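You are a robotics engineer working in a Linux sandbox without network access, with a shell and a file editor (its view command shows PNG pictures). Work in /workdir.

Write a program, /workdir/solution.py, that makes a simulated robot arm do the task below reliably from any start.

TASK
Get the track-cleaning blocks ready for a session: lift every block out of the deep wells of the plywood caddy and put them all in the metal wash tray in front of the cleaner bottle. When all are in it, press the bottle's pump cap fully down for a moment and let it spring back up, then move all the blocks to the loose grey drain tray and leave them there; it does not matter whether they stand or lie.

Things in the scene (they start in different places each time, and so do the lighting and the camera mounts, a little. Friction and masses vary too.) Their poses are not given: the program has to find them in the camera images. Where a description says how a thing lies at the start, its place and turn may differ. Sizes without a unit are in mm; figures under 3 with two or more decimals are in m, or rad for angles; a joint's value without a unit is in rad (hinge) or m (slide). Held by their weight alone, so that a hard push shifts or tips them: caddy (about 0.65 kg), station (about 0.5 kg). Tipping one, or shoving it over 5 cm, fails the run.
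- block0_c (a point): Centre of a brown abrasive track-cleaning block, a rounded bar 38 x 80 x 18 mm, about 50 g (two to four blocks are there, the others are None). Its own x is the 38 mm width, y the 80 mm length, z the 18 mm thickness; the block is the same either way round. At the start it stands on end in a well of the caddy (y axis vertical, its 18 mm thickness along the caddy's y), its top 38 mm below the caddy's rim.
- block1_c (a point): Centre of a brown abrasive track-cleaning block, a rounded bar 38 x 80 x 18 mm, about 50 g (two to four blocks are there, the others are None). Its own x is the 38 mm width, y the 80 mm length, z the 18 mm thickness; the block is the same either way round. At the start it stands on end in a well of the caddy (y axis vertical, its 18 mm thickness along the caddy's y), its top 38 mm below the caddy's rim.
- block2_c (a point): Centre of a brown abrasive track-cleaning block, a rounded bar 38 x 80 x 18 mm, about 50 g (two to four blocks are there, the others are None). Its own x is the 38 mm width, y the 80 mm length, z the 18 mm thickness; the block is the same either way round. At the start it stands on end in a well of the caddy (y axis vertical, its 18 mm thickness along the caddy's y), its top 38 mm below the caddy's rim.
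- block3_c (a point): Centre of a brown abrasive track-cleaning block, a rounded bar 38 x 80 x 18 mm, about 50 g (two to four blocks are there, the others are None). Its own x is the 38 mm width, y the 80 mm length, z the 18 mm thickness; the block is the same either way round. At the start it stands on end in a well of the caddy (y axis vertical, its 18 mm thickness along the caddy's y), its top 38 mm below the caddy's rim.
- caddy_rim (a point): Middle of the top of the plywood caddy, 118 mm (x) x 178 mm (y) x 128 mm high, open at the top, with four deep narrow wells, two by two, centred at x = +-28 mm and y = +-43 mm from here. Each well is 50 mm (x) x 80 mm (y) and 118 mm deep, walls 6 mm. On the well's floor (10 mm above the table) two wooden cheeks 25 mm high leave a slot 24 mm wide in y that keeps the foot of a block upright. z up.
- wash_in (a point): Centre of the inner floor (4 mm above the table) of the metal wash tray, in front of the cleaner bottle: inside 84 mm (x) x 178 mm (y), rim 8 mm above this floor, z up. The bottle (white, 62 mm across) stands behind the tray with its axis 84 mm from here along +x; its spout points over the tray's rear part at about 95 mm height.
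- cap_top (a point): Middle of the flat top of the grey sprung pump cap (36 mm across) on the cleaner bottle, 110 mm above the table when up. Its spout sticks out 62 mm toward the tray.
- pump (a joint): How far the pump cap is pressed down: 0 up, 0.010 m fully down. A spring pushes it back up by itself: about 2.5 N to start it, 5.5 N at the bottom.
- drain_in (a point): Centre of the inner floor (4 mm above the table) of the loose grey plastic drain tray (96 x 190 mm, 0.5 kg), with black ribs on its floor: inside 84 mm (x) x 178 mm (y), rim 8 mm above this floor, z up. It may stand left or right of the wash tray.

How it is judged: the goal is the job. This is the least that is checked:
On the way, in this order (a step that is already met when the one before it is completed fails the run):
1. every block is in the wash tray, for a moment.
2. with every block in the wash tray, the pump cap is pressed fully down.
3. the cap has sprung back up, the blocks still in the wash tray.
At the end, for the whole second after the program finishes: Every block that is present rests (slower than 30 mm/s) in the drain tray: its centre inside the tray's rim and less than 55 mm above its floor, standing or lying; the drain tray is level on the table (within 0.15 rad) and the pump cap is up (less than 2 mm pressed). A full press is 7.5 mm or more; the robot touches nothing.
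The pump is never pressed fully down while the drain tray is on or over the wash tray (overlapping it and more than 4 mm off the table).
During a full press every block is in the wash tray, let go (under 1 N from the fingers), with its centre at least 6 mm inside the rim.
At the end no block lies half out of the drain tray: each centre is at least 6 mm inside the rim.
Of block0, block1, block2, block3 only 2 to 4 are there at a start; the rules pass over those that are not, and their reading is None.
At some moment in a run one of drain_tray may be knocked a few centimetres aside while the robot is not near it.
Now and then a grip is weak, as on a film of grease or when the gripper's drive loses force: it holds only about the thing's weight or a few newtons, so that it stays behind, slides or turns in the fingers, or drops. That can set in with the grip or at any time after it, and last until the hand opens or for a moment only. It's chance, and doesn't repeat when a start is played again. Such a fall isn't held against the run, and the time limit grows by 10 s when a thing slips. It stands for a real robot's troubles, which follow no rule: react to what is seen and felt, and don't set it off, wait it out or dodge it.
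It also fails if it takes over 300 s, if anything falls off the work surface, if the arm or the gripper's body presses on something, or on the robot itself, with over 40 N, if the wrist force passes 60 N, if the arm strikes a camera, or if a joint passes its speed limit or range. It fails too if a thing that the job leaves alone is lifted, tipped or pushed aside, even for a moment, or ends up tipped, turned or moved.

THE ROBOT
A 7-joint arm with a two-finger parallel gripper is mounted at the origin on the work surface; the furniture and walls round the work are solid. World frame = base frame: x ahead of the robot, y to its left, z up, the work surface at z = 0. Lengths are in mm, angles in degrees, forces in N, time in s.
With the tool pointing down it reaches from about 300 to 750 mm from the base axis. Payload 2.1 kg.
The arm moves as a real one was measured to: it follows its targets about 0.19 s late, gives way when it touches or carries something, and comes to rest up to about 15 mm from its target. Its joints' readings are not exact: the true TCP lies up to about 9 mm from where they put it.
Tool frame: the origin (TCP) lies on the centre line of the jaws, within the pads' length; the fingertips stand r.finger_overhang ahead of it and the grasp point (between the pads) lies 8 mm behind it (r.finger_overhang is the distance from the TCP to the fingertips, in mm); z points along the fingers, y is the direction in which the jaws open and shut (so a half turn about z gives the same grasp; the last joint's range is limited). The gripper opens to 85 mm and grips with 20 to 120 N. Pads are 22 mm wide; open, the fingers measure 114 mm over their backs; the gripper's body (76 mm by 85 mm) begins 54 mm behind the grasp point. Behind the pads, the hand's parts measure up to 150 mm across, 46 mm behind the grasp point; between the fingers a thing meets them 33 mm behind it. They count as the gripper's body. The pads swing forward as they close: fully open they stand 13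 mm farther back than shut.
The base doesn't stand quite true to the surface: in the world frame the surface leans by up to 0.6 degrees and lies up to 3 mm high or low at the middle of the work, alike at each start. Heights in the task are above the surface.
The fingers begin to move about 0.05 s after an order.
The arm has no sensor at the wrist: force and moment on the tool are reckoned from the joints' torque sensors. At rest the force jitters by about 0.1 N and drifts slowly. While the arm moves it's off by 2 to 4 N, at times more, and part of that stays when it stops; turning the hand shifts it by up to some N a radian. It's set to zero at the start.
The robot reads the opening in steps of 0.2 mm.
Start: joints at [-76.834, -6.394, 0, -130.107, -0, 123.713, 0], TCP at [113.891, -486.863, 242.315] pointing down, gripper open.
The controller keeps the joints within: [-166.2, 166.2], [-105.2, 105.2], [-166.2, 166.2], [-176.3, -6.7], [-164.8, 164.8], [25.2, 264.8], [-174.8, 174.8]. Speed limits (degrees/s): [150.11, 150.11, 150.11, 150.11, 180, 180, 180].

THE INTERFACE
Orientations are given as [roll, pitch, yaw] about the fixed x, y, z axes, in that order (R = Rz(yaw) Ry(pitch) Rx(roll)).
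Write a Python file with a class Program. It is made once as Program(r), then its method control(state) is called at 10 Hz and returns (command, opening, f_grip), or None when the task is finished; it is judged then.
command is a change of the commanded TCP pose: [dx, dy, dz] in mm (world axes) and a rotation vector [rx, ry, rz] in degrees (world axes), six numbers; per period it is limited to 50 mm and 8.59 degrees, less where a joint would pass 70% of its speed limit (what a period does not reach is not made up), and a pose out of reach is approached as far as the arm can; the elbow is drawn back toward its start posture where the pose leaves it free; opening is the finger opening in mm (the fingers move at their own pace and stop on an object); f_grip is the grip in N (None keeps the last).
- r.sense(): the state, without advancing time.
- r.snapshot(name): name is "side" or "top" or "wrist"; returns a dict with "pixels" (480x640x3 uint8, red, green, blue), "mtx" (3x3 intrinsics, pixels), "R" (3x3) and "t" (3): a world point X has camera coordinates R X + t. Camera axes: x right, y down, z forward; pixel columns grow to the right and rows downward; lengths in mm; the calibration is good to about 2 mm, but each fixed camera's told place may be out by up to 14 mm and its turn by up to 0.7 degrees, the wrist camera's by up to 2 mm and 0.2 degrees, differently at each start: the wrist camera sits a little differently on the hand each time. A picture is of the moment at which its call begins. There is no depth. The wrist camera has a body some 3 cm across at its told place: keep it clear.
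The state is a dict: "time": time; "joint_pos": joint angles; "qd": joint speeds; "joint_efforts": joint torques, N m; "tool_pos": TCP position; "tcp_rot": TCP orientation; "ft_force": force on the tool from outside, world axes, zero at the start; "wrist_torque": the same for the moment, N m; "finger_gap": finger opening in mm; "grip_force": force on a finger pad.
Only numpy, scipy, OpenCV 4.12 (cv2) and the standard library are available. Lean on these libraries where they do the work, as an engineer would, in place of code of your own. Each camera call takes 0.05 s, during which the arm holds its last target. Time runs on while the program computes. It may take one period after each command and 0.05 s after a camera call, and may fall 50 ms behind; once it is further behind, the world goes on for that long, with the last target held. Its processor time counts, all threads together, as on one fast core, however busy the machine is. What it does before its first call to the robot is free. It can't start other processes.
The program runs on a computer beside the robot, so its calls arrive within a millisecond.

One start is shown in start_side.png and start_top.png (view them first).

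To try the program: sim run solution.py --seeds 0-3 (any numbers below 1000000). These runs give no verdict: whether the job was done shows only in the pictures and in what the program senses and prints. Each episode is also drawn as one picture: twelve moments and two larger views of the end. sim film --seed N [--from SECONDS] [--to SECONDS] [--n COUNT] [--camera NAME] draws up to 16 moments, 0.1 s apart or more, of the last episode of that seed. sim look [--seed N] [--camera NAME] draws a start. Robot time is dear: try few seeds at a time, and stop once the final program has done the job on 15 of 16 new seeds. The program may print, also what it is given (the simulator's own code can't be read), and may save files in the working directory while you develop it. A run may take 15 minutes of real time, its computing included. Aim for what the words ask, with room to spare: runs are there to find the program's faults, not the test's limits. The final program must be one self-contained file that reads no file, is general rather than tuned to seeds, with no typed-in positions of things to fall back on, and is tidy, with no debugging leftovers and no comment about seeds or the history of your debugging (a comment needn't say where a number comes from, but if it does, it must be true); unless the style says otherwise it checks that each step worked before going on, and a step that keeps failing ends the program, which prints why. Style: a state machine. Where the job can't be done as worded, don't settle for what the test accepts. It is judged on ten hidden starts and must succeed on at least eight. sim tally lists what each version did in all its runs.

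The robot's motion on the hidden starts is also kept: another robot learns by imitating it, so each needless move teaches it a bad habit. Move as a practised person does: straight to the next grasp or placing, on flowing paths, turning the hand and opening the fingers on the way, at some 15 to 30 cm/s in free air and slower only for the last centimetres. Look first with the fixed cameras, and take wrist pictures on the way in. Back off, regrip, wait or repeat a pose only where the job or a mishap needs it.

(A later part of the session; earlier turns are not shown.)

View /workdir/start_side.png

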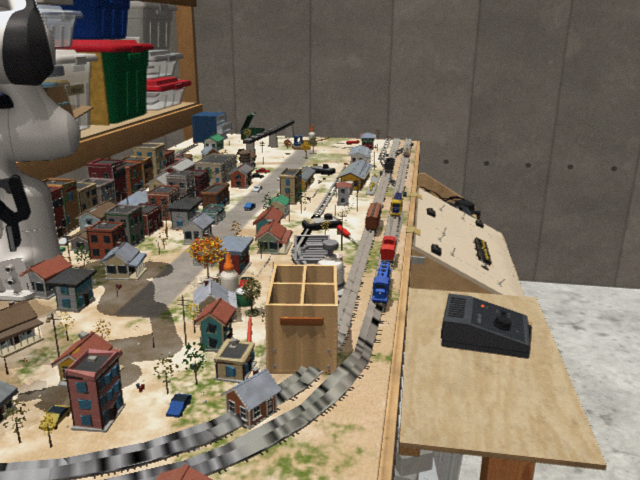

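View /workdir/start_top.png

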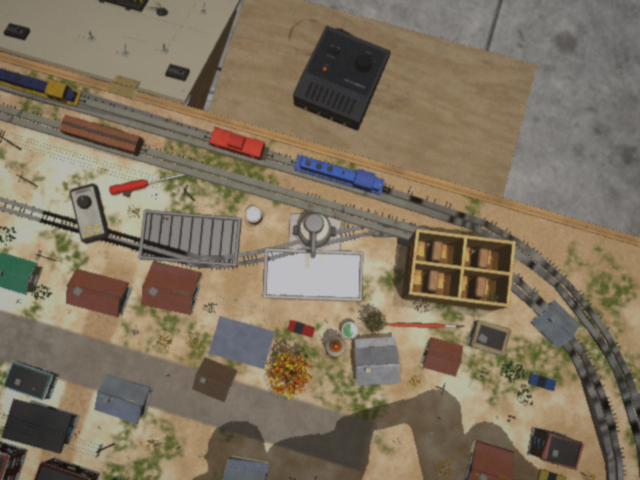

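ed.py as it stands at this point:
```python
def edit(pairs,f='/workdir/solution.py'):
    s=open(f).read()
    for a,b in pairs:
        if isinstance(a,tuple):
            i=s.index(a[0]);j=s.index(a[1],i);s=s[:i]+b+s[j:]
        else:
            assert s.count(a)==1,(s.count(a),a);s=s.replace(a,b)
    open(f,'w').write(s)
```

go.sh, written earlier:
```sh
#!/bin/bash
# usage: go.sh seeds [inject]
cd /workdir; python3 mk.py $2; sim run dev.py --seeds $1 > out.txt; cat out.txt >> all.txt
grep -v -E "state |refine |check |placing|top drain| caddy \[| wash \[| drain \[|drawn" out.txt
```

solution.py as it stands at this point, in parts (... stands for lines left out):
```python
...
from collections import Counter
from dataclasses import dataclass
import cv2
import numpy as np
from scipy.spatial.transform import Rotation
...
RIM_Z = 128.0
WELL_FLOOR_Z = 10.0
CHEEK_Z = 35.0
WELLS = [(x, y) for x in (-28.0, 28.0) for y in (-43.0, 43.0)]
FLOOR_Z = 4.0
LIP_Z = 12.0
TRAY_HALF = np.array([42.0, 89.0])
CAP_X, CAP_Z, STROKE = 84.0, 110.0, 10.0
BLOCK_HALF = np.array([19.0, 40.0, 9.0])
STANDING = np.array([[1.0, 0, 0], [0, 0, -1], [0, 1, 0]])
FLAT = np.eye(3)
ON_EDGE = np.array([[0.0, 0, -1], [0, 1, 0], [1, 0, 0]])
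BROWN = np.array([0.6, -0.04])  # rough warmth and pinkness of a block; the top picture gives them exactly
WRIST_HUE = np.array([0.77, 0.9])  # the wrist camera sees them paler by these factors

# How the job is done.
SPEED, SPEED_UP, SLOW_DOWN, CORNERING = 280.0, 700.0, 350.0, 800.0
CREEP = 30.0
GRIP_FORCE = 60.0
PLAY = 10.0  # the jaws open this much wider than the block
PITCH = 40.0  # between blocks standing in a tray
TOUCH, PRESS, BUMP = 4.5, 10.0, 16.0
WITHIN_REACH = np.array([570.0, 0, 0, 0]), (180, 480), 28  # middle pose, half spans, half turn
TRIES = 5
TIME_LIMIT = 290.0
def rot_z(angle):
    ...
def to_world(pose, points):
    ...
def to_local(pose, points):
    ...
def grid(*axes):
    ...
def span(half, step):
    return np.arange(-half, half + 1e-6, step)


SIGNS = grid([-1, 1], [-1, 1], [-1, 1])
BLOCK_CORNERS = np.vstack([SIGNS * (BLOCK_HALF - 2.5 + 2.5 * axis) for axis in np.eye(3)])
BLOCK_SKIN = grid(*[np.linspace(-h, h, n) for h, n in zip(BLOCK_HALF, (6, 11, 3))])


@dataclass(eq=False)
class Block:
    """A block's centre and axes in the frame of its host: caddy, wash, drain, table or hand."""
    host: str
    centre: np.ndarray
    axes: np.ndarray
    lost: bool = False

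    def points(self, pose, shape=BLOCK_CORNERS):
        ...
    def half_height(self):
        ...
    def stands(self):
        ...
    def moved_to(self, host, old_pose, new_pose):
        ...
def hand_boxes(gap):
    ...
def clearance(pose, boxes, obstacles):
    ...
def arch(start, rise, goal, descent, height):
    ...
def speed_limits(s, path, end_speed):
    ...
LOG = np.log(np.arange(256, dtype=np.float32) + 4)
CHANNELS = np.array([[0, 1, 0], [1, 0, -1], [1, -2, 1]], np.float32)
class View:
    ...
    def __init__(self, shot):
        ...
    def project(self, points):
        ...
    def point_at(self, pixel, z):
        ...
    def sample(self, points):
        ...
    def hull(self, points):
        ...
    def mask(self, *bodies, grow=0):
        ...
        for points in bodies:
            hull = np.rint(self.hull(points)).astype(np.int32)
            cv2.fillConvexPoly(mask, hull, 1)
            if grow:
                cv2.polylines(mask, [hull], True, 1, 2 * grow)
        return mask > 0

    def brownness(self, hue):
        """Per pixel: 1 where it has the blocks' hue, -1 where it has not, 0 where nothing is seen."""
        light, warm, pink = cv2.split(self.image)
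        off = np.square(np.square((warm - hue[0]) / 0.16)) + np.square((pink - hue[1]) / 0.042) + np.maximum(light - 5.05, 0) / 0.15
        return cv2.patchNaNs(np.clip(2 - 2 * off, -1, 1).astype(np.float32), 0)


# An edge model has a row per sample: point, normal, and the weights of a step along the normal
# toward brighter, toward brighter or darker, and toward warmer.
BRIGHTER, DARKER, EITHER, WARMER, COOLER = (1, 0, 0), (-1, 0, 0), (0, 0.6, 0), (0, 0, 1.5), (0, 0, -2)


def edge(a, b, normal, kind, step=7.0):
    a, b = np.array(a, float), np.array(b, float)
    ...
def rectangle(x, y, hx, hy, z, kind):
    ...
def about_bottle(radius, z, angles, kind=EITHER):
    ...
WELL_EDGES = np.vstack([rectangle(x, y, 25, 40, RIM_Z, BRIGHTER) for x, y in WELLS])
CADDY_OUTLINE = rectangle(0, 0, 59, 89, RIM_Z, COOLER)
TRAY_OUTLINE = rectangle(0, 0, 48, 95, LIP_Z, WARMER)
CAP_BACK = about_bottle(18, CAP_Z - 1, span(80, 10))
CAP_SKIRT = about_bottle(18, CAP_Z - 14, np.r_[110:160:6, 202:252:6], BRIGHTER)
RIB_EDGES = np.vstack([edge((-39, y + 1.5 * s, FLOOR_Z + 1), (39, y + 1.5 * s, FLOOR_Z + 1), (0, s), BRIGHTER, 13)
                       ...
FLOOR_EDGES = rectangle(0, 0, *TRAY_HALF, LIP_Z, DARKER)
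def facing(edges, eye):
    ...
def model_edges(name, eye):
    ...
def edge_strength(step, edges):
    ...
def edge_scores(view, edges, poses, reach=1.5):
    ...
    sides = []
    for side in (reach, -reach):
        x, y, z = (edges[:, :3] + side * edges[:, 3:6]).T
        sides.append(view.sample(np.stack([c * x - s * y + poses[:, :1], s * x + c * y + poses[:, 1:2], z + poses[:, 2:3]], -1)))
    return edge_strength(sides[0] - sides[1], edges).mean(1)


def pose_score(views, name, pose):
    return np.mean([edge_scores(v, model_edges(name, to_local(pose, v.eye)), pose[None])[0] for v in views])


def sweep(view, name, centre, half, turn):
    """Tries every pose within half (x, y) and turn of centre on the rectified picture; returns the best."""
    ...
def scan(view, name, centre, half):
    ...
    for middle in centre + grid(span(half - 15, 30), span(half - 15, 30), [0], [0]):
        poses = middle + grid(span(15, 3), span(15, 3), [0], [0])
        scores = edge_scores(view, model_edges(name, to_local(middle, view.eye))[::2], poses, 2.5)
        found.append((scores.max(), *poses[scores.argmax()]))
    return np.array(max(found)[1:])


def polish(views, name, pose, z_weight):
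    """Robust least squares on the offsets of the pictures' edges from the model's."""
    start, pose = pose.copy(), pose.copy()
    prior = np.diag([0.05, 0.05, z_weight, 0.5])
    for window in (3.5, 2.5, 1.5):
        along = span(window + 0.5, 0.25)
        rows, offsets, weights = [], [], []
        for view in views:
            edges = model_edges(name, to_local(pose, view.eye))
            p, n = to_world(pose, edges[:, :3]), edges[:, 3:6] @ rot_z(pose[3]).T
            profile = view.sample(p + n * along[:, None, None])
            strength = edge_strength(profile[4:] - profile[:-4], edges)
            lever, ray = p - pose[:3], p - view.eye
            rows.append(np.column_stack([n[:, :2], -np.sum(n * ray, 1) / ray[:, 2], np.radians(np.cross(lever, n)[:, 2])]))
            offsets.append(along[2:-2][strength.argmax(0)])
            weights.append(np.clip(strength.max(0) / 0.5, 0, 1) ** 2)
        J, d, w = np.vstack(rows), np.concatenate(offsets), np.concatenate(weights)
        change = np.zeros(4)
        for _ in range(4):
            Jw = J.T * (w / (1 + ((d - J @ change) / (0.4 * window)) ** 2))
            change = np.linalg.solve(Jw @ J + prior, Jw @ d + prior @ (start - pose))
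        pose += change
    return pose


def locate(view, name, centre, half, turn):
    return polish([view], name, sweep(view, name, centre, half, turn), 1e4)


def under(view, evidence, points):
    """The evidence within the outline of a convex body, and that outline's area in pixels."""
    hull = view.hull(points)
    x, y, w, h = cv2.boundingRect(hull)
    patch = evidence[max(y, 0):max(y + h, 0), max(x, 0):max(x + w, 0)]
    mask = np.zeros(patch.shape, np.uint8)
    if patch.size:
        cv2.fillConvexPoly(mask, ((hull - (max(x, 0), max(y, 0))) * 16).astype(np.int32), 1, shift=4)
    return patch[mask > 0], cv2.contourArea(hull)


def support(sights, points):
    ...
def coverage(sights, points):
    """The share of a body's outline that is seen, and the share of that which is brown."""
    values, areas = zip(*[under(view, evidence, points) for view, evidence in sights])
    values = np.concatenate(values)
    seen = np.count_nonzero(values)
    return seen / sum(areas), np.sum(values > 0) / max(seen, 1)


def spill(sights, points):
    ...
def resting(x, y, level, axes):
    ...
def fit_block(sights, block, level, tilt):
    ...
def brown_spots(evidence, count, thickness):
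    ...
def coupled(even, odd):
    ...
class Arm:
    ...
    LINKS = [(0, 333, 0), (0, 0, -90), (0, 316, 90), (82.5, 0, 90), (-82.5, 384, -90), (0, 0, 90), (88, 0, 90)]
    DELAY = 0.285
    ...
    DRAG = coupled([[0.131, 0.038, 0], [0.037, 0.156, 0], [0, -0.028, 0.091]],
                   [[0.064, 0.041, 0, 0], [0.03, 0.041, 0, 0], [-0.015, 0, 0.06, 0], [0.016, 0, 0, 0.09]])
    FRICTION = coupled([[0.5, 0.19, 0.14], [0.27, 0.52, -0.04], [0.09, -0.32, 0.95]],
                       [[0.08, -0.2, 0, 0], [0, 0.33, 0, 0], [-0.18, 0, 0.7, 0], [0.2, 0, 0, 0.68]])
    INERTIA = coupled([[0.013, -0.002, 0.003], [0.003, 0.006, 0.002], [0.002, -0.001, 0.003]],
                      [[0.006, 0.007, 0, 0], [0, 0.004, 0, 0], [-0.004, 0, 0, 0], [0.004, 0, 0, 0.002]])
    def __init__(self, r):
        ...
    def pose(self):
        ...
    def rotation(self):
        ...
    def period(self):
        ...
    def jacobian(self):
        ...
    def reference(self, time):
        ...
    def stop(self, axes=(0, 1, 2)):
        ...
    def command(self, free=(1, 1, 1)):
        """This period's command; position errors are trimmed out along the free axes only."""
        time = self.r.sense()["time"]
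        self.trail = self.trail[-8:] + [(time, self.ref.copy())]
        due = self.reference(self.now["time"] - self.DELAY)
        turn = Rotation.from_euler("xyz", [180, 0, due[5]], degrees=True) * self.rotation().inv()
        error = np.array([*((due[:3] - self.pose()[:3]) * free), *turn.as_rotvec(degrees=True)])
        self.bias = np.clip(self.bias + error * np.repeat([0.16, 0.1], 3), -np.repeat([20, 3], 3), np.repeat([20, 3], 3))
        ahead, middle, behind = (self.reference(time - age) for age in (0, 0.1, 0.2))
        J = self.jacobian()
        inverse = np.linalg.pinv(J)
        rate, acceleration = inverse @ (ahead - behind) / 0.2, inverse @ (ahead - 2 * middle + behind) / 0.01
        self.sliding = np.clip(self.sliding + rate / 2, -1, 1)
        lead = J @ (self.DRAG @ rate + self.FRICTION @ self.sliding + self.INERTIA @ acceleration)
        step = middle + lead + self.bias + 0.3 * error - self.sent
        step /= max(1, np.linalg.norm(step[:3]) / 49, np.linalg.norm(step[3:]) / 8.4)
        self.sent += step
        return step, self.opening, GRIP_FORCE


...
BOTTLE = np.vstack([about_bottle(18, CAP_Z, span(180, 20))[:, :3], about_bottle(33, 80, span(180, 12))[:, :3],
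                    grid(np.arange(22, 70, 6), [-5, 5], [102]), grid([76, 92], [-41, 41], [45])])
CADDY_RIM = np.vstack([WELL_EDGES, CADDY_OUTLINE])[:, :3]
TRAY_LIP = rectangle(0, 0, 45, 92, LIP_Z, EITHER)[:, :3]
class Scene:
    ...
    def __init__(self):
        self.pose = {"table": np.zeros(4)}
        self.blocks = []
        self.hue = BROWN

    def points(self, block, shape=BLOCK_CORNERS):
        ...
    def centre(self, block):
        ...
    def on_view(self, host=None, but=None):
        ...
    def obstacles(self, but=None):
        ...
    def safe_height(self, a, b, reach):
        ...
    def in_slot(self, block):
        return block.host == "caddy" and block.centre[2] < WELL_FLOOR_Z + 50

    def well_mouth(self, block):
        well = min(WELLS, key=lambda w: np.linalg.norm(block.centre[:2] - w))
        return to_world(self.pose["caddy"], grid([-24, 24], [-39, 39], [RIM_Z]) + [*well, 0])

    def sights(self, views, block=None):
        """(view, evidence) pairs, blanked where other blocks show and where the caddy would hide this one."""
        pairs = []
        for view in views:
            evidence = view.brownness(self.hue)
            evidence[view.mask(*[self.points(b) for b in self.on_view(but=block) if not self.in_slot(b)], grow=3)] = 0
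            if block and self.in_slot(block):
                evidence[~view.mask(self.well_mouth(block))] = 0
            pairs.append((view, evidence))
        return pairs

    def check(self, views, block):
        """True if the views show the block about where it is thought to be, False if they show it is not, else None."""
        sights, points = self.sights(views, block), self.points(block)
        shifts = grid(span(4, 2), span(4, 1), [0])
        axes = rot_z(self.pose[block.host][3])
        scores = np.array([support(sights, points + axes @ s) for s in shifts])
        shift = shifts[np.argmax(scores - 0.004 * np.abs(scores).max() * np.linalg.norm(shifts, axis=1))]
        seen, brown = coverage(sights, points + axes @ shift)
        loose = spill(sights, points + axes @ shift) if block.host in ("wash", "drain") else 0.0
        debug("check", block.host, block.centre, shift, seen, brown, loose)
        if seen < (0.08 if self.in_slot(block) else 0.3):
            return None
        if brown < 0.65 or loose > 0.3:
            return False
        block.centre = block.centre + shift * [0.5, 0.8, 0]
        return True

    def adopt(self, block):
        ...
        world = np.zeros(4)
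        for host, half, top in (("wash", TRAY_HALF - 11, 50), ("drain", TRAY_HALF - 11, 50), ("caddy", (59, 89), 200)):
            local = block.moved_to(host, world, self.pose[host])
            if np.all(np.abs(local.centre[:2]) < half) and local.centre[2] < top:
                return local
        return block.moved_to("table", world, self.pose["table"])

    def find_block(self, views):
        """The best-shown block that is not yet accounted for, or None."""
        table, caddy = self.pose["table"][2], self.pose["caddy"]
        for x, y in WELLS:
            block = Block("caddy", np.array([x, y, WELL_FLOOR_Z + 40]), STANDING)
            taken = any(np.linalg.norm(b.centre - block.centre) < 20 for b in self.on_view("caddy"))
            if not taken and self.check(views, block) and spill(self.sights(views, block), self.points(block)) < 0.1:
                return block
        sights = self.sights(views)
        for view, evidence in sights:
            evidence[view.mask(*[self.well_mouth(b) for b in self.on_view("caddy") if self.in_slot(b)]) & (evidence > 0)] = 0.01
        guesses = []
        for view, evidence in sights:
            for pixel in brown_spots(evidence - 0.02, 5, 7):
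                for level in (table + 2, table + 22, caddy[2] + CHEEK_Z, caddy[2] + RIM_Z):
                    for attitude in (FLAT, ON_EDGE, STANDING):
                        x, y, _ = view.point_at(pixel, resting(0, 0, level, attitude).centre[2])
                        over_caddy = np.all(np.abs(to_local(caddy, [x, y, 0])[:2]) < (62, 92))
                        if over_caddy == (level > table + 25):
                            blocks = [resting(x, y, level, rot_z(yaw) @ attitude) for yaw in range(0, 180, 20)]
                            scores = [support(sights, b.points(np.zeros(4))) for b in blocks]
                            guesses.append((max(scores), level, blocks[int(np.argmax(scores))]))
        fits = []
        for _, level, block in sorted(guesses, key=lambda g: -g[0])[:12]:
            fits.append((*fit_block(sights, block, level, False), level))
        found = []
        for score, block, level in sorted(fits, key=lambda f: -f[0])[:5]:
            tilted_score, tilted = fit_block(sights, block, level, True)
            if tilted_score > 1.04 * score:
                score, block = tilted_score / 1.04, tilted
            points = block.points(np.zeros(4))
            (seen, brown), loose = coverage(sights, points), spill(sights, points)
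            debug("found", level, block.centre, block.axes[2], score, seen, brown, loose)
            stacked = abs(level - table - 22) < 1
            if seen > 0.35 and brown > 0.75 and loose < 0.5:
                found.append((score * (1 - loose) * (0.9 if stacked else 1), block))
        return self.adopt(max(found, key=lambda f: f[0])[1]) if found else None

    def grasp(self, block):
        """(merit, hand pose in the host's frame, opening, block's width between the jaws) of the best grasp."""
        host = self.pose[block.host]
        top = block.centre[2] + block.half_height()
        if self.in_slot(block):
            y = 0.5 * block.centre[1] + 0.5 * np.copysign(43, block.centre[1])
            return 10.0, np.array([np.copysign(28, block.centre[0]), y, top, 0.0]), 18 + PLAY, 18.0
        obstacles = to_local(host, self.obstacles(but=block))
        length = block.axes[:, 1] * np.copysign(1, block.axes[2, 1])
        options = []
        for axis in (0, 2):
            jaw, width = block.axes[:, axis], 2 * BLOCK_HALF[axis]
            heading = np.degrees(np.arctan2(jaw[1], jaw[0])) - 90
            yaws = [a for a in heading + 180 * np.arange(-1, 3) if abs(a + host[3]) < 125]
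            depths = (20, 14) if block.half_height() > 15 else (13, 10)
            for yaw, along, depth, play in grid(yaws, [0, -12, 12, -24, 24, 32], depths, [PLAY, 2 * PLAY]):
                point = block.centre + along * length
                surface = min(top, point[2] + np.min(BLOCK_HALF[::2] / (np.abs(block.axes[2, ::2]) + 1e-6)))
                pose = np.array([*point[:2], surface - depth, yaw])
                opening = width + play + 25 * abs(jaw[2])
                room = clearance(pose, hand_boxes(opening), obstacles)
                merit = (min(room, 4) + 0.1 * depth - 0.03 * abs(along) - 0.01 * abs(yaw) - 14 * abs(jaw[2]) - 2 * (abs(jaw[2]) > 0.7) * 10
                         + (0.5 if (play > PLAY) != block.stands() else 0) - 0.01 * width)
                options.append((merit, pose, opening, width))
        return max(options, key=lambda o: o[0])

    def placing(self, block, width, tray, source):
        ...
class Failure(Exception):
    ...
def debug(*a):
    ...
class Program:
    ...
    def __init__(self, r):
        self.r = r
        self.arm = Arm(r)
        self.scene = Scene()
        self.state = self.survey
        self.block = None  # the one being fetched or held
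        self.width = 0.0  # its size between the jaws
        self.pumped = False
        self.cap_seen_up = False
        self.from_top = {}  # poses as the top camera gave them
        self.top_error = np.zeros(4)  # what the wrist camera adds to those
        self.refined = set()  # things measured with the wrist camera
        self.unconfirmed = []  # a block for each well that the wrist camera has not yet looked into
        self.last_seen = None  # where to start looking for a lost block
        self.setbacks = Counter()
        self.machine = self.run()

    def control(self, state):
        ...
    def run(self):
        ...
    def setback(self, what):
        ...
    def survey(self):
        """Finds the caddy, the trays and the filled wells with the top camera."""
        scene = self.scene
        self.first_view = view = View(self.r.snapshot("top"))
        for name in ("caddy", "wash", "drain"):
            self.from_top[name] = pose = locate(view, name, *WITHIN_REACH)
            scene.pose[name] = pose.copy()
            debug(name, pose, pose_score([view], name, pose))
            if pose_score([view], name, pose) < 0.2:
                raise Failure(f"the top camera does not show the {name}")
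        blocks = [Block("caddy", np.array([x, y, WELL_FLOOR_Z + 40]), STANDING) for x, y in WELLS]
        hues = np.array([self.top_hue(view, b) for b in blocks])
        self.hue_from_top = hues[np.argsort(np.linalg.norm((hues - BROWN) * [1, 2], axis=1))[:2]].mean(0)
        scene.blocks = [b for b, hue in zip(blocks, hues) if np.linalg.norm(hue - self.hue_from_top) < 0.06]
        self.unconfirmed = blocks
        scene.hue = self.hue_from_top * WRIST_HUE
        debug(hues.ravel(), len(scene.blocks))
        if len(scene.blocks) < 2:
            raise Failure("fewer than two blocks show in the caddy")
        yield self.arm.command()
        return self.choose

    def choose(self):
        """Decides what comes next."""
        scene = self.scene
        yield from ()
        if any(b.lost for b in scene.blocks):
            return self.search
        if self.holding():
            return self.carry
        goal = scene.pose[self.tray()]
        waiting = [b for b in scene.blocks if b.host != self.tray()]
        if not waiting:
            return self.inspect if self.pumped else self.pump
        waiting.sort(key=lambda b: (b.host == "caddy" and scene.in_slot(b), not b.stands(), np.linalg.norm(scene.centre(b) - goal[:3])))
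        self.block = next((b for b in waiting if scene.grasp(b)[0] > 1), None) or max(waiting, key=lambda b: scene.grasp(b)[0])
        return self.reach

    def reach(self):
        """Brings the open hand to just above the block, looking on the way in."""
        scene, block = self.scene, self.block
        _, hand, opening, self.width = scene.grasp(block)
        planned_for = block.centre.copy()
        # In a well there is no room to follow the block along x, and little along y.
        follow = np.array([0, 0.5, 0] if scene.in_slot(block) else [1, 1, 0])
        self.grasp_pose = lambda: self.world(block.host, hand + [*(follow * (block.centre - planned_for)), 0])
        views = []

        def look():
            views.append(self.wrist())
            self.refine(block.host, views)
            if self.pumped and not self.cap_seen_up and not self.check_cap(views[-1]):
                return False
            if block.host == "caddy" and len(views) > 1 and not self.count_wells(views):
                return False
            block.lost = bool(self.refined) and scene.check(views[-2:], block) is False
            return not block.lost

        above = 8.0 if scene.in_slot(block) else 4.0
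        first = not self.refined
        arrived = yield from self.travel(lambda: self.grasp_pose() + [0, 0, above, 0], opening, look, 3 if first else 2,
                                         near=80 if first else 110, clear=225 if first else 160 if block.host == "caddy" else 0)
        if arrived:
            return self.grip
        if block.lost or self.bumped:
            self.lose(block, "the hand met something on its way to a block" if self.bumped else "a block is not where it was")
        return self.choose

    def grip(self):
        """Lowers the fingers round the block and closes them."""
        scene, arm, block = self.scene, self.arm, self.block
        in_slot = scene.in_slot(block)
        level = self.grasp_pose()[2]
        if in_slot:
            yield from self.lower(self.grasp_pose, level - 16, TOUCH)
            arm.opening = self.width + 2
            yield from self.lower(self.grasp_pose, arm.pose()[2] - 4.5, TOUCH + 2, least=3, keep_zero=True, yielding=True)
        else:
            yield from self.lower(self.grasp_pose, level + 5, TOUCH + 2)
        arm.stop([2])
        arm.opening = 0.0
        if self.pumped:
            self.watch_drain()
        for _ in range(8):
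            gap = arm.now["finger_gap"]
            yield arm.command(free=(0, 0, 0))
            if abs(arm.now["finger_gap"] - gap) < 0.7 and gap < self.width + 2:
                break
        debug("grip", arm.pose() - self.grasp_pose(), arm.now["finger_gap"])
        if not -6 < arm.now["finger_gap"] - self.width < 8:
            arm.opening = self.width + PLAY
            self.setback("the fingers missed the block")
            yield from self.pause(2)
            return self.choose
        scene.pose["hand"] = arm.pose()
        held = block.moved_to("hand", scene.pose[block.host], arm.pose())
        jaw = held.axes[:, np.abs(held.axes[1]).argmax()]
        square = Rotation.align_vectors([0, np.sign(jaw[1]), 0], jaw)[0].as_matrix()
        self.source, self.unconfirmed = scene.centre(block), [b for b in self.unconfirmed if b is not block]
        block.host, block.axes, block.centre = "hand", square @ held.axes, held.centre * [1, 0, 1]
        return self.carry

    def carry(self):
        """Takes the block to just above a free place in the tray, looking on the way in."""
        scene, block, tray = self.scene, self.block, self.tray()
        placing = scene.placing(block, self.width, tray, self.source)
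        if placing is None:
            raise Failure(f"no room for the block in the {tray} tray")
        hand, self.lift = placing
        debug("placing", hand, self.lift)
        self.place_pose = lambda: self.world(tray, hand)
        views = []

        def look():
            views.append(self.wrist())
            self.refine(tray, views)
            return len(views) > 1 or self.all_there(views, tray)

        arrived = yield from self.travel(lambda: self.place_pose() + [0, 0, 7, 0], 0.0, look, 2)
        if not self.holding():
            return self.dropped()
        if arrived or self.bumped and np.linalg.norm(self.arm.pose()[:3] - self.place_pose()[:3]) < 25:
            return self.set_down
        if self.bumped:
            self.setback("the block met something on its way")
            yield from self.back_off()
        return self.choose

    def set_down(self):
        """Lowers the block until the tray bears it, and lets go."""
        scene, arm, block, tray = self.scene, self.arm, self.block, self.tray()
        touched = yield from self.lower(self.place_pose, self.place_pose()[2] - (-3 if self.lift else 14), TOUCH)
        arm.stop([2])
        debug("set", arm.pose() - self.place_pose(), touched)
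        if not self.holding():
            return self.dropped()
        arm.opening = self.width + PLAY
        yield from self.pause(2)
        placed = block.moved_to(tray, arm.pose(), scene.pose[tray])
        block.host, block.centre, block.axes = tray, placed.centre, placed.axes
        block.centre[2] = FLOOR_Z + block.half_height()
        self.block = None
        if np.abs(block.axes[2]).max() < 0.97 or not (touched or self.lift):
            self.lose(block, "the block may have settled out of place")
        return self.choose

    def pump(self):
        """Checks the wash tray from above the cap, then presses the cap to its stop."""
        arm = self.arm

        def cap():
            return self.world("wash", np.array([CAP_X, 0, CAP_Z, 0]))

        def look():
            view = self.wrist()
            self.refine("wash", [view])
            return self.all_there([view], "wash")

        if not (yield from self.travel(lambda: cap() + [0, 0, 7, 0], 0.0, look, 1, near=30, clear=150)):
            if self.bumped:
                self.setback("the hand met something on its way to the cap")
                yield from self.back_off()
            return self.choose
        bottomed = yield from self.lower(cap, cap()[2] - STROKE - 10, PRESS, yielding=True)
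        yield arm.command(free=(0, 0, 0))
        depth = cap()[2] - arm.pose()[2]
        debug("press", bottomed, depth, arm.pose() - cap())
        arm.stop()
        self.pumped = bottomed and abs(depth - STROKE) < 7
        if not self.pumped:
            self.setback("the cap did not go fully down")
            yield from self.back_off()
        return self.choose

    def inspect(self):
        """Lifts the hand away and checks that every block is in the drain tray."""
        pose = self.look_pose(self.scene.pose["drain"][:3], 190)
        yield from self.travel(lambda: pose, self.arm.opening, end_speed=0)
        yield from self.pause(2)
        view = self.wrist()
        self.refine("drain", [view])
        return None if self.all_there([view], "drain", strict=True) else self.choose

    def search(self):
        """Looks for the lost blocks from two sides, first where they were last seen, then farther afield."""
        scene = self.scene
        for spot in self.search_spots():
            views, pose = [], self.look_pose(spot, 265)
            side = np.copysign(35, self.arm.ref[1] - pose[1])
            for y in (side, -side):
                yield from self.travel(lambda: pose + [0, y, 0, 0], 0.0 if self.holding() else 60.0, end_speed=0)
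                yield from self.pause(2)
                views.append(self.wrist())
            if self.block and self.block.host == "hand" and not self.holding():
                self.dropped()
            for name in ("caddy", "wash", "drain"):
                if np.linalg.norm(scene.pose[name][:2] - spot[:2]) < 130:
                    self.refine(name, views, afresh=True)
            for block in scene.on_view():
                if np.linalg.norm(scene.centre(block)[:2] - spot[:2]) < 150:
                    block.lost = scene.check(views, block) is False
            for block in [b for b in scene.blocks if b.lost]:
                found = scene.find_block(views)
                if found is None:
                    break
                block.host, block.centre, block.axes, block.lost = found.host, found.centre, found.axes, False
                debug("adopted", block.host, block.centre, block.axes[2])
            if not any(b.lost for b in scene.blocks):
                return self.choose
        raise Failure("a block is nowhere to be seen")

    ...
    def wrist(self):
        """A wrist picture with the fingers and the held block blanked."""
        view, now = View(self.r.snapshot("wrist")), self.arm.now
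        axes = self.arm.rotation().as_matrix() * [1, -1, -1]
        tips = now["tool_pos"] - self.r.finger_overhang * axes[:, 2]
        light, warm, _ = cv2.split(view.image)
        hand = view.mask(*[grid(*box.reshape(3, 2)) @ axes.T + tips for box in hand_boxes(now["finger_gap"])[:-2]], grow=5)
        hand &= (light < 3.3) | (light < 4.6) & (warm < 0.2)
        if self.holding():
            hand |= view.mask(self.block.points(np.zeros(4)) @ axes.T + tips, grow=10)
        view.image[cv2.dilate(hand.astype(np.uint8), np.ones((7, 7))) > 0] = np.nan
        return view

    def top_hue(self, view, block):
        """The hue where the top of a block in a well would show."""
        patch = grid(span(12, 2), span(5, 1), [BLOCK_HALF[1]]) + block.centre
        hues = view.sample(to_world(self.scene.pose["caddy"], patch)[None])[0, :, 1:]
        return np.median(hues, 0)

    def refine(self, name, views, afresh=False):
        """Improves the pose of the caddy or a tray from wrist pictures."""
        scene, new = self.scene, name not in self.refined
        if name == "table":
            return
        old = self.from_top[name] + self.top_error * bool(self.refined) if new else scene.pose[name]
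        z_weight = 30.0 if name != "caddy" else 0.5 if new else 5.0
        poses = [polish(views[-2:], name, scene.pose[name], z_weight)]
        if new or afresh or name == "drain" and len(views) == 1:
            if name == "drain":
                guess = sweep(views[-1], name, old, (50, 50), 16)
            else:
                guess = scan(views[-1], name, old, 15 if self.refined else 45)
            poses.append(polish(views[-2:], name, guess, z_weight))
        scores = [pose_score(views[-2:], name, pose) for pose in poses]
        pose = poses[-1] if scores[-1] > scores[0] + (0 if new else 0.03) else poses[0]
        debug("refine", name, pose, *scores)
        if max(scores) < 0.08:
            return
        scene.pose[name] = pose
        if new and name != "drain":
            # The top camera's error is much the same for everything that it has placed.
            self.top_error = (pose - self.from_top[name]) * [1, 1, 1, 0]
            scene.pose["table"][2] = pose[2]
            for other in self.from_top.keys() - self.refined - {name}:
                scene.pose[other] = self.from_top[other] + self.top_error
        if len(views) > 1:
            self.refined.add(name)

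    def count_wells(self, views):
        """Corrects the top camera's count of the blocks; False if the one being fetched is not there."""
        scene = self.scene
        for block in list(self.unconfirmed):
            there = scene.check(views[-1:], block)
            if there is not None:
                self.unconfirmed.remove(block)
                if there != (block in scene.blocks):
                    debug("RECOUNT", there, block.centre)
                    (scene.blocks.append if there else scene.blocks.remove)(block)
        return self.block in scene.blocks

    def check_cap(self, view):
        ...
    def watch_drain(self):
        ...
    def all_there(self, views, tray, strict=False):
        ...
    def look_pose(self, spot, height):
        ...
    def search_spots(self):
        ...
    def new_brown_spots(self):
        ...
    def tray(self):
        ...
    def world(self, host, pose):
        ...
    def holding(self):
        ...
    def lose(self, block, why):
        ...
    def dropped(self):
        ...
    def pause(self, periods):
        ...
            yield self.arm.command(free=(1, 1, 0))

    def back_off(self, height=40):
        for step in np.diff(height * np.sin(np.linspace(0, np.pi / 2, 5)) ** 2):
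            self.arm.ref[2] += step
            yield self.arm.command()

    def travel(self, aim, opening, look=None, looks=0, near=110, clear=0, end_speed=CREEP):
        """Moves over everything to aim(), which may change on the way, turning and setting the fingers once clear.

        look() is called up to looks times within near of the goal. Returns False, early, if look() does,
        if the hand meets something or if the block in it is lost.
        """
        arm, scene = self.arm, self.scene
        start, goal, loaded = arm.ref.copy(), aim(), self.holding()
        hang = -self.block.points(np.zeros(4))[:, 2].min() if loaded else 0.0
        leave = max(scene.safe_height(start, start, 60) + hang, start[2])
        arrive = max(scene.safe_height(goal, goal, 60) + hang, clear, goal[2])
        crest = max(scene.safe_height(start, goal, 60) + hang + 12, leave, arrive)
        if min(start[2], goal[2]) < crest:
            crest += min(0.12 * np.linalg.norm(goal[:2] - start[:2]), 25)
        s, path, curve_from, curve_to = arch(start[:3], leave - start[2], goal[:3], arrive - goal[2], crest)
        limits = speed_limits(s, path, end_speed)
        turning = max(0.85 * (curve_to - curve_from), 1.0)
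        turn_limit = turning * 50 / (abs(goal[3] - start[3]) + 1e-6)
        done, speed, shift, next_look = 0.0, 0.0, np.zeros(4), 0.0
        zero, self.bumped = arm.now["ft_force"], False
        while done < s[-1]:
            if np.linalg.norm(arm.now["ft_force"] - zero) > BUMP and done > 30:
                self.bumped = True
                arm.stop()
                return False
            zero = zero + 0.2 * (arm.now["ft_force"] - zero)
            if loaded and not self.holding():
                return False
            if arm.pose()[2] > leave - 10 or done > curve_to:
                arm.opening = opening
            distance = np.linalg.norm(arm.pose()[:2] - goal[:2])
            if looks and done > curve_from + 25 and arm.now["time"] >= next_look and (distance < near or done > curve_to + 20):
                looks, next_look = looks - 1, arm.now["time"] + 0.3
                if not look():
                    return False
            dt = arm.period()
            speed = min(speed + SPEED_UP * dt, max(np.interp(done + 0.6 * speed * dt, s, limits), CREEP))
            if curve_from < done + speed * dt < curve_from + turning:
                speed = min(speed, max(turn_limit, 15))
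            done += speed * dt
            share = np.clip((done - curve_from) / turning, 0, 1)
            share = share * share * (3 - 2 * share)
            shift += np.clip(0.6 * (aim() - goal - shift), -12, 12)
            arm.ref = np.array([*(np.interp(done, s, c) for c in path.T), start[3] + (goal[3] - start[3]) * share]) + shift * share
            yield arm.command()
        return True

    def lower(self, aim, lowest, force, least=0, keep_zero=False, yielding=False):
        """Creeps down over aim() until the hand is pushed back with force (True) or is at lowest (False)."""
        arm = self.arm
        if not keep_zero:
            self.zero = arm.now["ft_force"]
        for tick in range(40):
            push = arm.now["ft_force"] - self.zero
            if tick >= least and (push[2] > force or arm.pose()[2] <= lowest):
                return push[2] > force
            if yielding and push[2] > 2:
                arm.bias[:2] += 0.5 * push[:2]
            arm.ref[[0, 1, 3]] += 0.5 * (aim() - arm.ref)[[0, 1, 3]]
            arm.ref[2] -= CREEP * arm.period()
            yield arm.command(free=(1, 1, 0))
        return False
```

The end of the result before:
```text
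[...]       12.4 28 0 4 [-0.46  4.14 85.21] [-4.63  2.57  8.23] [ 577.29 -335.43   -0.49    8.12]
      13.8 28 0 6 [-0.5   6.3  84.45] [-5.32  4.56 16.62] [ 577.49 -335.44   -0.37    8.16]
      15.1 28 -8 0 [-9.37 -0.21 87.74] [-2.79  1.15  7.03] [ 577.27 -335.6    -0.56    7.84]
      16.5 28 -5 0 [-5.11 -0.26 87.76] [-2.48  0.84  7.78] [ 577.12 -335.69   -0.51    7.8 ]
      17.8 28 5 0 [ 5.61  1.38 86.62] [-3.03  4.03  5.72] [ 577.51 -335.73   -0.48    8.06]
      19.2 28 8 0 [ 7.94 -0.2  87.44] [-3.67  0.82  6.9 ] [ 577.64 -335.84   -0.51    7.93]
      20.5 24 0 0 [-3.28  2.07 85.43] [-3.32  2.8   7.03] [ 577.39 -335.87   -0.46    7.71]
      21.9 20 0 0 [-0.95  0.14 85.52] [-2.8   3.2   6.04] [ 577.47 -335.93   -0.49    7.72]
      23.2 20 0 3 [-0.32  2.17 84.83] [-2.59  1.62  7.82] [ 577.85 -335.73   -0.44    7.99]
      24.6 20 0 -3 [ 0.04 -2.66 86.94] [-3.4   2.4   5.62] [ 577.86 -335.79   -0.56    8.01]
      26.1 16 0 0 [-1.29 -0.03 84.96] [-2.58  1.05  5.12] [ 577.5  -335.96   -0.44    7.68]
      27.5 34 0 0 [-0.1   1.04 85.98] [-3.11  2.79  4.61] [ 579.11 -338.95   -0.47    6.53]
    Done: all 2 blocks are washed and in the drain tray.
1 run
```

```bash
cd /workdir; python3 - <<'E'
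from ed import edit
edit([
(("    def brownness(","# An edge model"),'''    def brownness(self, hue, plain=()):
        """Per pixel from 1 (the blocks' hue) to -1; 0 where nothing is seen. Any brown counts against the plain bodies."""
        light, warm, pink = cv2.split(cv2.blur(self.image, (3, 3)))
        pink -= warm * np.float32(hue[1] / hue[0])
        off = np.square(np.square((warm - np.float32(0.93 * hue[0])) / 0.15)) + np.square(pink / 0.036) + (light > 5.3)
        evidence = cv2.patchNaNs(np.clip(2 - 2 * off, -1, 1), 0)
        brownish = (warm > 0.25) & (warm < hue[0] + 0.2) & (np.abs(pink) < 0.06)
        evidence[brownish & (evidence < -0.3)] = -0.3
        evidence[brownish & (self.mask(*plain) | (light < 3.8))] = 1
        return evidence


'''),
("            evidence = view.brownness(self.hue)\n","            evidence = view.brownness(self.hue, self.trays())\n"),
("    def sights(self",'''    def trays(self):
        return [to_world(self.pose[name], TRAY_LIP) for name in ("wash", "drain")]

    def sights(self'''),
("    return seen / sum(areas), np.sum(values > 0) / max(seen, 1)","    return seen / sum(areas), values[values > 0].sum() / max(np.abs(values).sum(), 1)"),
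("    seen = np.count_nonzero(values)\n    return seen /","    return np.count_nonzero(values) /"),
("        loose = spill(sights, points + axes @ shift) if block.host in (\"wash\", \"drain\") else 0.0\n",
 "        loose = spill([(v, e * v.mask(*self.trays())) for v, e in sights], points + axes @ shift)\n"),
("if brown < 0.65 or loose > 0.3:","if brown < 0.65 or loose > 0.2 and not self.in_slot(block):"),
("            if seen > 0.35 and brown > 0.75 and loose < 0.5:","            if seen > 0.35 and brown > 0.75 and loose < 0.5 and not self.is_mirage(block):"),
("    def find_block(self",'''    def is_mirage(self, block):
        return any(np.linalg.norm(block.centre[:2] - spot[:2]) < 30 for spot in self.mirages)

    def find_block(self'''),
("        self.hue = BROWN\n","        self.hue = BROWN\n        self.mirages = []  # brown scenery that was taken for a block\n"),
("(min(room, 4) + 0.1 * depth - 0.03 * abs(along) - 0.01 * abs(yaw) - 14 * abs(jaw[2]) - 2 * (abs(jaw[2]) > 0.7) * 10\n                         + (0.5 if (play > PLAY) != block.stands() else 0) - 0.01 * width)",
 "(min(room, 2) + 0.05 * min(room, 8) + 0.1 * depth - 0.03 * abs(along) - 0.015 * abs(yaw) - 14 * jaw[2] ** 2\n                         - 20 * (abs(jaw[2]) > 0.7) + 0.5 * ((play > PLAY) != block.stands()) - 0.02 * width)"),
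("scene.grasp(b)[0] > 1)","scene.grasp(b)[0] > 0)"),
("WRIST_HUE = np.array([0.77, 0.9])  # the wrist camera sees them paler by these factors\n",""),
("; the top picture gives them exactly","; each camera's are read from its pictures"),
("        scene.hue = self.hue_from_top * WRIST_HUE\n",""),
("np.array([0.6, -0.04])","np.array([0.56, -0.04])"),
("(hues - BROWN) * [1, 2]","(hues - BROWN) * [1, 3]"),
('''        scene = self.scene
        for block in list(self.unconfirmed):
            there = scene.check(views[-1:], block)
            if there is not None:''','''        scene = self.scene
        if scene.hue is BROWN:
            plywood = np.nanmedian(view.image[view.mask(to_world(scene.pose["caddy"], CADDY_RIM))][::7, 2])
            hues = [hue for hue in (self.top_hue(view, b) for b in scene.blocks) if hue[0] > 0.3 and hue[1] > plywood + 0.05]
            debug("hue", plywood, *hues)
            if not hues:
                return True
            scene.hue = np.mean(hues, 0)
        for block in list(self.unconfirmed):
            there = scene.check([view], block)
            if there or there is False and (block not in scene.blocks or len(scene.blocks) > 2):'''),
("def count_wells(self, views):\n        \"\"\"Corrects the top","def count_wells(self, view):\n        \"\"\"Learns the blocks' hue and corrects the top"),
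("        patch = grid(span(12, 2), span(5, 1), [BLOCK_HALF[1]]) + block.centre\n","        patch = grid(span(6, 1.5), span(5, 1), [BLOCK_HALF[1]]) + block.centre\n        patch[:, 0] += 8 * np.sign(block.centre[0] - to_local(self.scene.pose[\"caddy\"], view.eye)[0])\n"),
(("        views = []\n\n        def look():\n            views.append(self.wrist())\n            self.refine(block.host","        if arrived:"),'''
        def look():
            view = self.wrist()
            self.refine(block.host, view)
            if self.pumped and not self.cap_seen_up and not self.check_cap(view):
                return False
            if self.looks["caddy"] < 2:
                return True
            if block.host == "caddy" and not self.count_wells(view):
                return False
            block.lost = scene.hue is not BROWN and scene.check([view], block) is False
            return not block.lost

        above = 9.0 if scene.in_slot(block) else 4.0
        if self.looks["caddy"]:
            way = dict(looks=(110, None), clear=160 if block.host == "caddy" else 0)
        else:
            way = dict(looks=(90, 60, None), clear=225)
        arrived = yield from self.travel(lambda: self.grasp_pose() + [0, 0, above, 0], opening, look, **way)
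'''),
("[0, 0.5, 0] if scene.in_slot(block)","[0.5, 0.3, 0] if scene.in_slot(block)"),
("# In a well there is no room to follow the block along x, and little along y.","# The fingers go deepest in the middle of a well, so there they follow the block only part of the way."),
("0.5 * block.centre[1] + 0.5 * np","0.4 * block.centre[1] + 0.6 * np"),
('''        if in_slot:
            yield from self.lower(self.grasp_pose, level - 16, TOUCH)''','''        if in_slot:
            self.refine("caddy", self.wrist())
            yield from self.lower(self.grasp_pose, level - 16, TOUCH, centred=True)'''),
('''            self.setback("the fingers missed the block")
            yield from self.pause(2)
''','''            self.setback("the fingers missed the block")
            block.misses += 1
            if block.misses % 2 == 0:
                block.lost, self.last_seen = True, scene.centre(block)
                if block.host == "table":
                    scene.mirages.append(self.last_seen)
            yield from self.pause(2)
'''),
("    lost: bool = False\n","    lost: bool = False\n    misses: int = 0\n"),
(('''        views = []

        def look():
            views.append(self.wrist())
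            self.refine(tray''',"        if not self.holding():\n            return self.dropped()\n        if arrived"),'''        first = self.looks[tray]

        def look():
            view = self.wrist()
            self.refine(tray, view, afresh=tray == "drain" and self.looks[tray] == first)
            return self.all_there([view], tray)

        arrived = yield from self.travel(lambda: self.place_pose() + [0, 0, 7, 0], 0.0, look, (100, 60))
'''),
('self.refine("wash", [view])','self.refine("wash", view)'),
("look, 1, near=30, clear=150","look, (30,), clear=150"),
('self.refine("drain", [view])','self.refine("drain", view, afresh=True)'),
("self.refine(name, views, afresh=True)","self.refine(name, views[-1], afresh=True)"),
(("    def refine(self","    def count_wells"),'''    def refine(self, name, view, afresh=False):
        """Improves the pose of the caddy or a tray from a wrist picture; afresh allows for its having moved."""
        scene, new = self.scene, self.looks[name] < 2
        if name == "table":
            return
        self.looks[name] += 1
        z_weight = 30.0 if name != "caddy" else 0.5 if new else 10.0
        poses = [polish(view, name, scene.pose[name], z_weight)]
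        if name == "drain" and (new or afresh):
            poses.append(polish(view, name, sweep(view, name, scene.pose[name], (50, 50), 16), z_weight))
        elif name == "caddy" and new:
            poses.append(polish(view, name, scan(view, name, self.from_top[name], 45), z_weight))
        elif new or afresh:
            poses.append(polish(view, name, scan(view, name, scene.pose[name], 15), z_weight))
        scores = [pose_score(view, name, pose) for pose in poses]
        pose = poses[-1] if scores[-1] > scores[0] + 0.03 else poses[0]
        debug("refine", name, pose, *scores, self.arm.pose()[2])
        if max(scores) < 0.1:
            return
        scene.pose[name] = pose
        if new and name != "drain":
            # The top camera's error is much the same for everything that it has placed.
            self.top_error = (pose - self.from_top[name]) * [1, 1, 1, 0]
            scene.pose["table"][2] = pose[2]
            for other in self.from_top:
                if not self.looks[other]:
                    scene.pose[other] = self.from_top[other] + self.top_error

'''),
("        self.refined = set()  # things measured with the wrist camera\n","        self.looks = Counter()  # wrist pictures taken of each thing\n        self.camera_slip = None  # how far the wrist camera sits from its told place, along the jaws\n"),
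("        light, warm, _ = cv2.split(view.image)\n",'''        if self.camera_slip is None:
            self.camera_slip = finger_midline(view, tips, axes)
            debug("slip", self.camera_slip)
        view.eye -= self.camera_slip * axes[:, 1]
        light, warm, _ = cv2.split(view.image)
'''),
("def under(view",'''def finger_midline(view, tips, axes):
    """How far along the jaws from the tool's axis a wrist picture puts the middle between the black fingers."""
    across, heights = np.arange(0, 60, 0.2), np.arange(24.0, 36)
    inner = []
    for side in (1, -1):
        points = grid([-13], side * across, heights).reshape(len(across), len(heights), 3)
        inner.append(across[(view.sample(points @ axes.T + tips)[..., 0] < 3.6).argmax(0)])
    offset = np.median(inner[0] - inner[1]) / 2
    return offset if abs(offset) < 2.5 else 0.0


def under(view'''),
(("def pose_score","def sweep"),'''def pose_score(view, name, pose):
    return edge_scores(view, model_edges(name, to_local(pose, view.eye)), pose[None])[0]


'''),
(("def polish(","        change = np.zeros(4)"),'''def polish(view, name, pose, z_weight):
    """Robust least squares on the offsets of the picture's edges from the model's."""
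    start, pose = pose.copy(), pose.copy()
    prior = np.diag([0.1, 0.1, z_weight, 2.0])
    for window in (3.5, 2.5, 1.5):
        along = span(window + 0.5, 0.25)
        edges = model_edges(name, to_local(pose, view.eye))
        p, n = to_world(pose, edges[:, :3]), edges[:, 3:6] @ rot_z(pose[3]).T
        profile = view.sample(p + n * along[:, None, None])
        strength = edge_strength(profile[4:] - profile[:-4], edges)
        lever, ray = p - pose[:3], p - view.eye
        J = np.column_stack([n[:, :2], -np.sum(n * ray, 1) / ray[:, 2], np.radians(np.cross(lever, n)[:, 2])])
        d, w = along[2:-2][strength.argmax(0)], np.clip(strength.max(0) / 0.5, 0, 1) ** 2
'''),
("polish([view], name, sweep","polish(view, name, sweep"),
("look=None, looks=0, near=110, clear=0","look=None, looks=(), clear=0"),
('''        look() is called up to looks times within near of the goal. Returns False, early, if look() does,
        if the hand meets something or if the block in it is lost.''','''        look() is called once for each of looks: on coming within that distance of the goal, or for None at
        the last moment. Returns False, early, if look() does, if the hand meets something or loses its block.'''),
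('''            if looks and done > curve_from + 25 and arm.now["time"] >= next_look and (distance < near or done > curve_to + 20):
                looks, next_look = looks - 1, arm.now["time"] + 0.3
''','''            due = looks and (done > s[-1] - 22 if looks[0] is None else distance < looks[0] or done > curve_to + 20)
            if due and done > curve_from + 25 and arm.now["time"] >= next_look:
                looks, next_look = looks[1:], arm.now["time"] + 0.3
'''),
("keep_zero=False, yielding=False):","keep_zero=False, yielding=False, centred=False):"),
('''            arm.ref[[0, 1, 3]] += 0.5 * (aim() - arm.ref)[[0, 1, 3]]
            arm.ref[2] -= CREEP * arm.period()
''','''            arm.ref[[0, 1, 3]] += 0.7 * (aim() - arm.ref)[[0, 1, 3]]
            aside = abs(to_local(aim(), arm.pose()[:3])[1]) if centred else 0.0
            arm.ref[2] -= CREEP * arm.period() * np.clip(2 - aside / 1.2, 0.3, 1)
'''),
("error * np.repeat([0.16, 0.1], 3)","error * np.repeat([0.18, 0.12], 3)"),
])
import re
s=open('solution.py').read();s=s.replace("pose_score([view]","pose_score(view");open('solution.py','w').write(s)
E
./go.sh 1,3,4,6; grep -E "^seed.*ran|refine caddy" out.txt | head -20
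```

```text
seed 1: ran (36.95 s, 0.35 s of it while the program computed)
  peaks (forces smoothed over 0.04 s; joint_speed as a share of its limit): {'wrist_N': 15.46, 'joint_speed': 0.33}
  printed:
    record 13
      0.1 [ 0.7  -0.07  0.87 -0.28  0.7  -0.07  0.86 -0.27] 2
      2.3 slip -0.70
      2.6 hue -0.26 [ 0.62 -0.07] [ 0.62 -0.06]
      5.1 grip [ 1.17 -1.99 -5.54 -0.23] 15.73
      8.9 set [ 0.43 -0.42 -1.37  0.04] True
      13.0 grip [ 1.89  0.23 -5.5   0.17] 15.73
      16.6 set [ 0.93 -0.69 -0.54 -0.04] True
      19.5 press True 10.32 [ -1.17  -0.17 -10.32   0.07]
      20.0 cap 3.00 0.35 0.35
      21.4 grip [-2.73  0.37  0.17  0.15] 16.77
      24.5 set [ 0.02 -0.63 -3.03 -0.33] True
      27.4 grip [ 0.25  0.9  -1.8   0.21] 16.77
      30.4 set [ 0.02  0.07 -2.07 -0.02] True
    32.1 s: a block has moved in the drain tray
      34.4 found 0.84 [644.13 201.64  43.29] [-0.18  0.98  0.02] 4511.54 1.04 0.94 0.22
      34.4 found 0.84 [651.07 201.14  40.84] [0. 1. 0.] 4001.00 1.04 0.95 0.20
      34.4 found 0.84 [650.65 201.89  40.84] [0. 1. 0.] 3991.00 1.04 0.95 0.23
      34.4 found 0.84 [650.82 201.9   40.84] [0. 1. 0.] 3985.00 1.04 0.95 0.22
      34.4 found 0.84 [644.21 201.9   43.01] [-0.16  0.99  0.01] 4437.50 1.04 0.94 0.20
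    Done: all 2 blocks are washed and in the drain tray.
seed 3: ran (33.07 s, 0.12 s of it while the program computed)
  peaks (forces smoothed over 0.04 s; joint_speed as a share of its limit): {'wrist_N': 12.37, 'joint_speed': 0.34}
  printed:
    record 14
      0.1 [ 0.59 -0.01  0.59 -0.01  0.77 -0.15  0.76 -0.17] 2
      2.2 slip 0.30
      2.5 hue -0.20 [ 0.51 -0.06] [ 0.47 -0.05]
      4.8 grip [ 0.6  -1.9  -7.82 -0.14] 15.73
      8.1 set [ 1.03 -0.13 -1.28  0.01] True
      12.1 grip [ 1.82 -0.15 -6.75  0.31] 15.73
      15.6 set [ 0.35 -0.41 -1.86 -0.03] True
      18.5 press True 12.35 [ -1.26   0.02 -12.35   0.02]
      18.9 cap 4.00 0.34 0.34
      20.4 grip [-1.73  0.76 -1.89  0.09] 16.77
      23.8 set [ 0.48 -0.79 -3.17 -0.15] True
      26.9 grip [0.53 0.64 0.7  0.02] 16.56
      30.1 set [-0.29  0.08 -2.74 -0.21] True
    Done: all 2 blocks are washed and in the drain tray.
seed 4: ran (59.92 s, 0.07 s of it while the program computed)
  peaks (forces smoothed over 0.04 s; joint_speed as a share of its limit): {'wrist_N': 12.96, 'joint_speed': 0.36}
  printed:
    record 16
      0.1 [ 0.62 -0.05  0.62 -0.06  0.62 -0.05  0.62 -0.06] 4
      3.2 slip 0.30
      3.5 hue -0.26 [ 0.54 -0.05] [ 0.54 -0.05] [ 0.54 -0.05] [ 0.54 -0.06]
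      5.5 grip [ 2.21 -0.04 -4.17 -0.51] 15.94
      8.9 set [1.52 0.34 2.02 0.17] True
      12.7 grip [ 2.54  0.1  -4.13 -0.18] 15.94
      16.0 set [1.8  0.23 0.16 0.01] True
      19.9 grip [ 2.26  0.33 -4.22 -0.07] 15.94
      23.3 set [ 1.45  0.48  1.29 -0.01] True
      27.3 grip [ 2.38  0.14 -4.16 -0.04] 15.94
      30.7 set [ 1.58  0.22  1.05 -0.05] True
      33.5 press True 6.33 [-1.5  -1.39 -6.33 -0.01]
      34.0 cap 11.00 0.39 0.32
      35.3 grip [-3.27 -0.82  0.05  0.39] 16.77
      38.4 set [ 0.61  0.03  1.57 -0.06] True
      41.3 grip [-1.28 -1.   -2.12 -0.13] 16.97
      44.4 set [0.37 0.1  1.71 0.18] True
      47.3 grip [-0.11 -0.57  2.21 -0.17] 16.77
      50.6 set [ 0.3  -0.04  1.27  0.14] True
      53.7 grip [-0.62 -1.11 -1.    0.01] 16.97
      56.8 set [0.34 0.27 1.88 0.12] True
    Done: all 4 blocks are washed and in the drain tray.
seed 6: ran (32.06 s, 0.11 s of it while the program computed)
  peaks (forces smoothed over 0.04 s; joint_speed as a share of its limit): {'wrist_N': 15.27, 'joint_speed': 0.32}
  printed:
    record 15
      0.1 [ 0.57 -0.01  0.75 -0.12  0.58 -0.01  0.71 -0.09] 2
      3.1 slip 0.70
      3.4 hue -0.17 [ 0.5  -0.05] [ 0.5  -0.06]
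      5.6 grip [ 1.88 -0.39 -6.44 -0.55] 15.94
      8.7 set [ 1.23 -1.11  1.45 -0.09] True
      12.3 grip [ 1.87 -0.34 -6.6  -0.1 ] 15.73
      15.4 set [ 1.17 -0.41  1.29 -0.04] True
      18.4 press True 8.98 [-1.4   0.19 -8.98 -0.04]
      18.8 cap 13.00 0.39 0.26
      20.2 grip [-3.89 -0.71 -0.58 -0.05] 16.77
      23.3 set [0.   0.19 1.23 0.17] True
      26.2 grip [-0.39  0.17 -0.79 -0.08] 16.77
      29.1 set [0.06 0.41 0.76 0.25] True
    Done: all 2 blocks are washed and in the drain tray.
4 run
seed 1: ran (36.95 s, 0.35 s of it while the program computed)
      2.3 refine caddy [ 575.74 -337.81   -1.1     8.07] 0.25 0.65 242.19
      2.6 refine caddy [ 575.84 -338.21   -0.93    7.86] 0.74 0.74 233.71
      3.3 refine caddy [ 575.46 -335.83   -0.83    8.22] 0.49 135.70
      3.6 refine caddy [ 575.34 -335.1    -0.57    8.28] 0.38 107.57
      10.8 refine caddy [ 577.01 -336.28   -0.12    8.32] 0.57 172.78
      11.5 refine caddy [ 574.71 -335.52   -0.17    8.28] 0.38 130.38
      11.9 refine caddy [ 574.86 -334.94   -0.08    8.34] 0.30 103.01
seed 3: ran (33.07 s, 0.12 s of it while the program computed)
      2.2 refine caddy [ 570.76 -336.83    0.1     1.96] 0.58 0.58 242.26
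      2.5 refine caddy [ 570.92 -337.15    1.49    1.69] 0.62 0.62 230.17
      3.1 refine caddy [ 571.45 -334.64    1.42    1.69] 0.37 135.18
      3.5 refine caddy [ 571.52 -333.95    1.31    1.79] 0.30 104.55
      9.8 refine caddy [ 571.22 -335.58    1.31    1.72] 0.48 173.39
      10.6 refine caddy [ 568.96 -334.88    1.09    1.66] 0.34 135.18
      10.9 refine caddy [ 569.22 -334.26    1.      1.59] 0.29 105.33
seed 4: ran (59.92 s, 0.07 s of it while the program computed)
      3.2 refine caddy [655.07 171.49  -5.3   -6.99] -0.07 0.52 241.91
      3.5 refine caddy [656.28 171.73  -6.15  -6.65] 0.49 0.47 227.42
      4.1 refine caddy [654.5  173.66  -6.15  -6.59] 0.31 134.40
```

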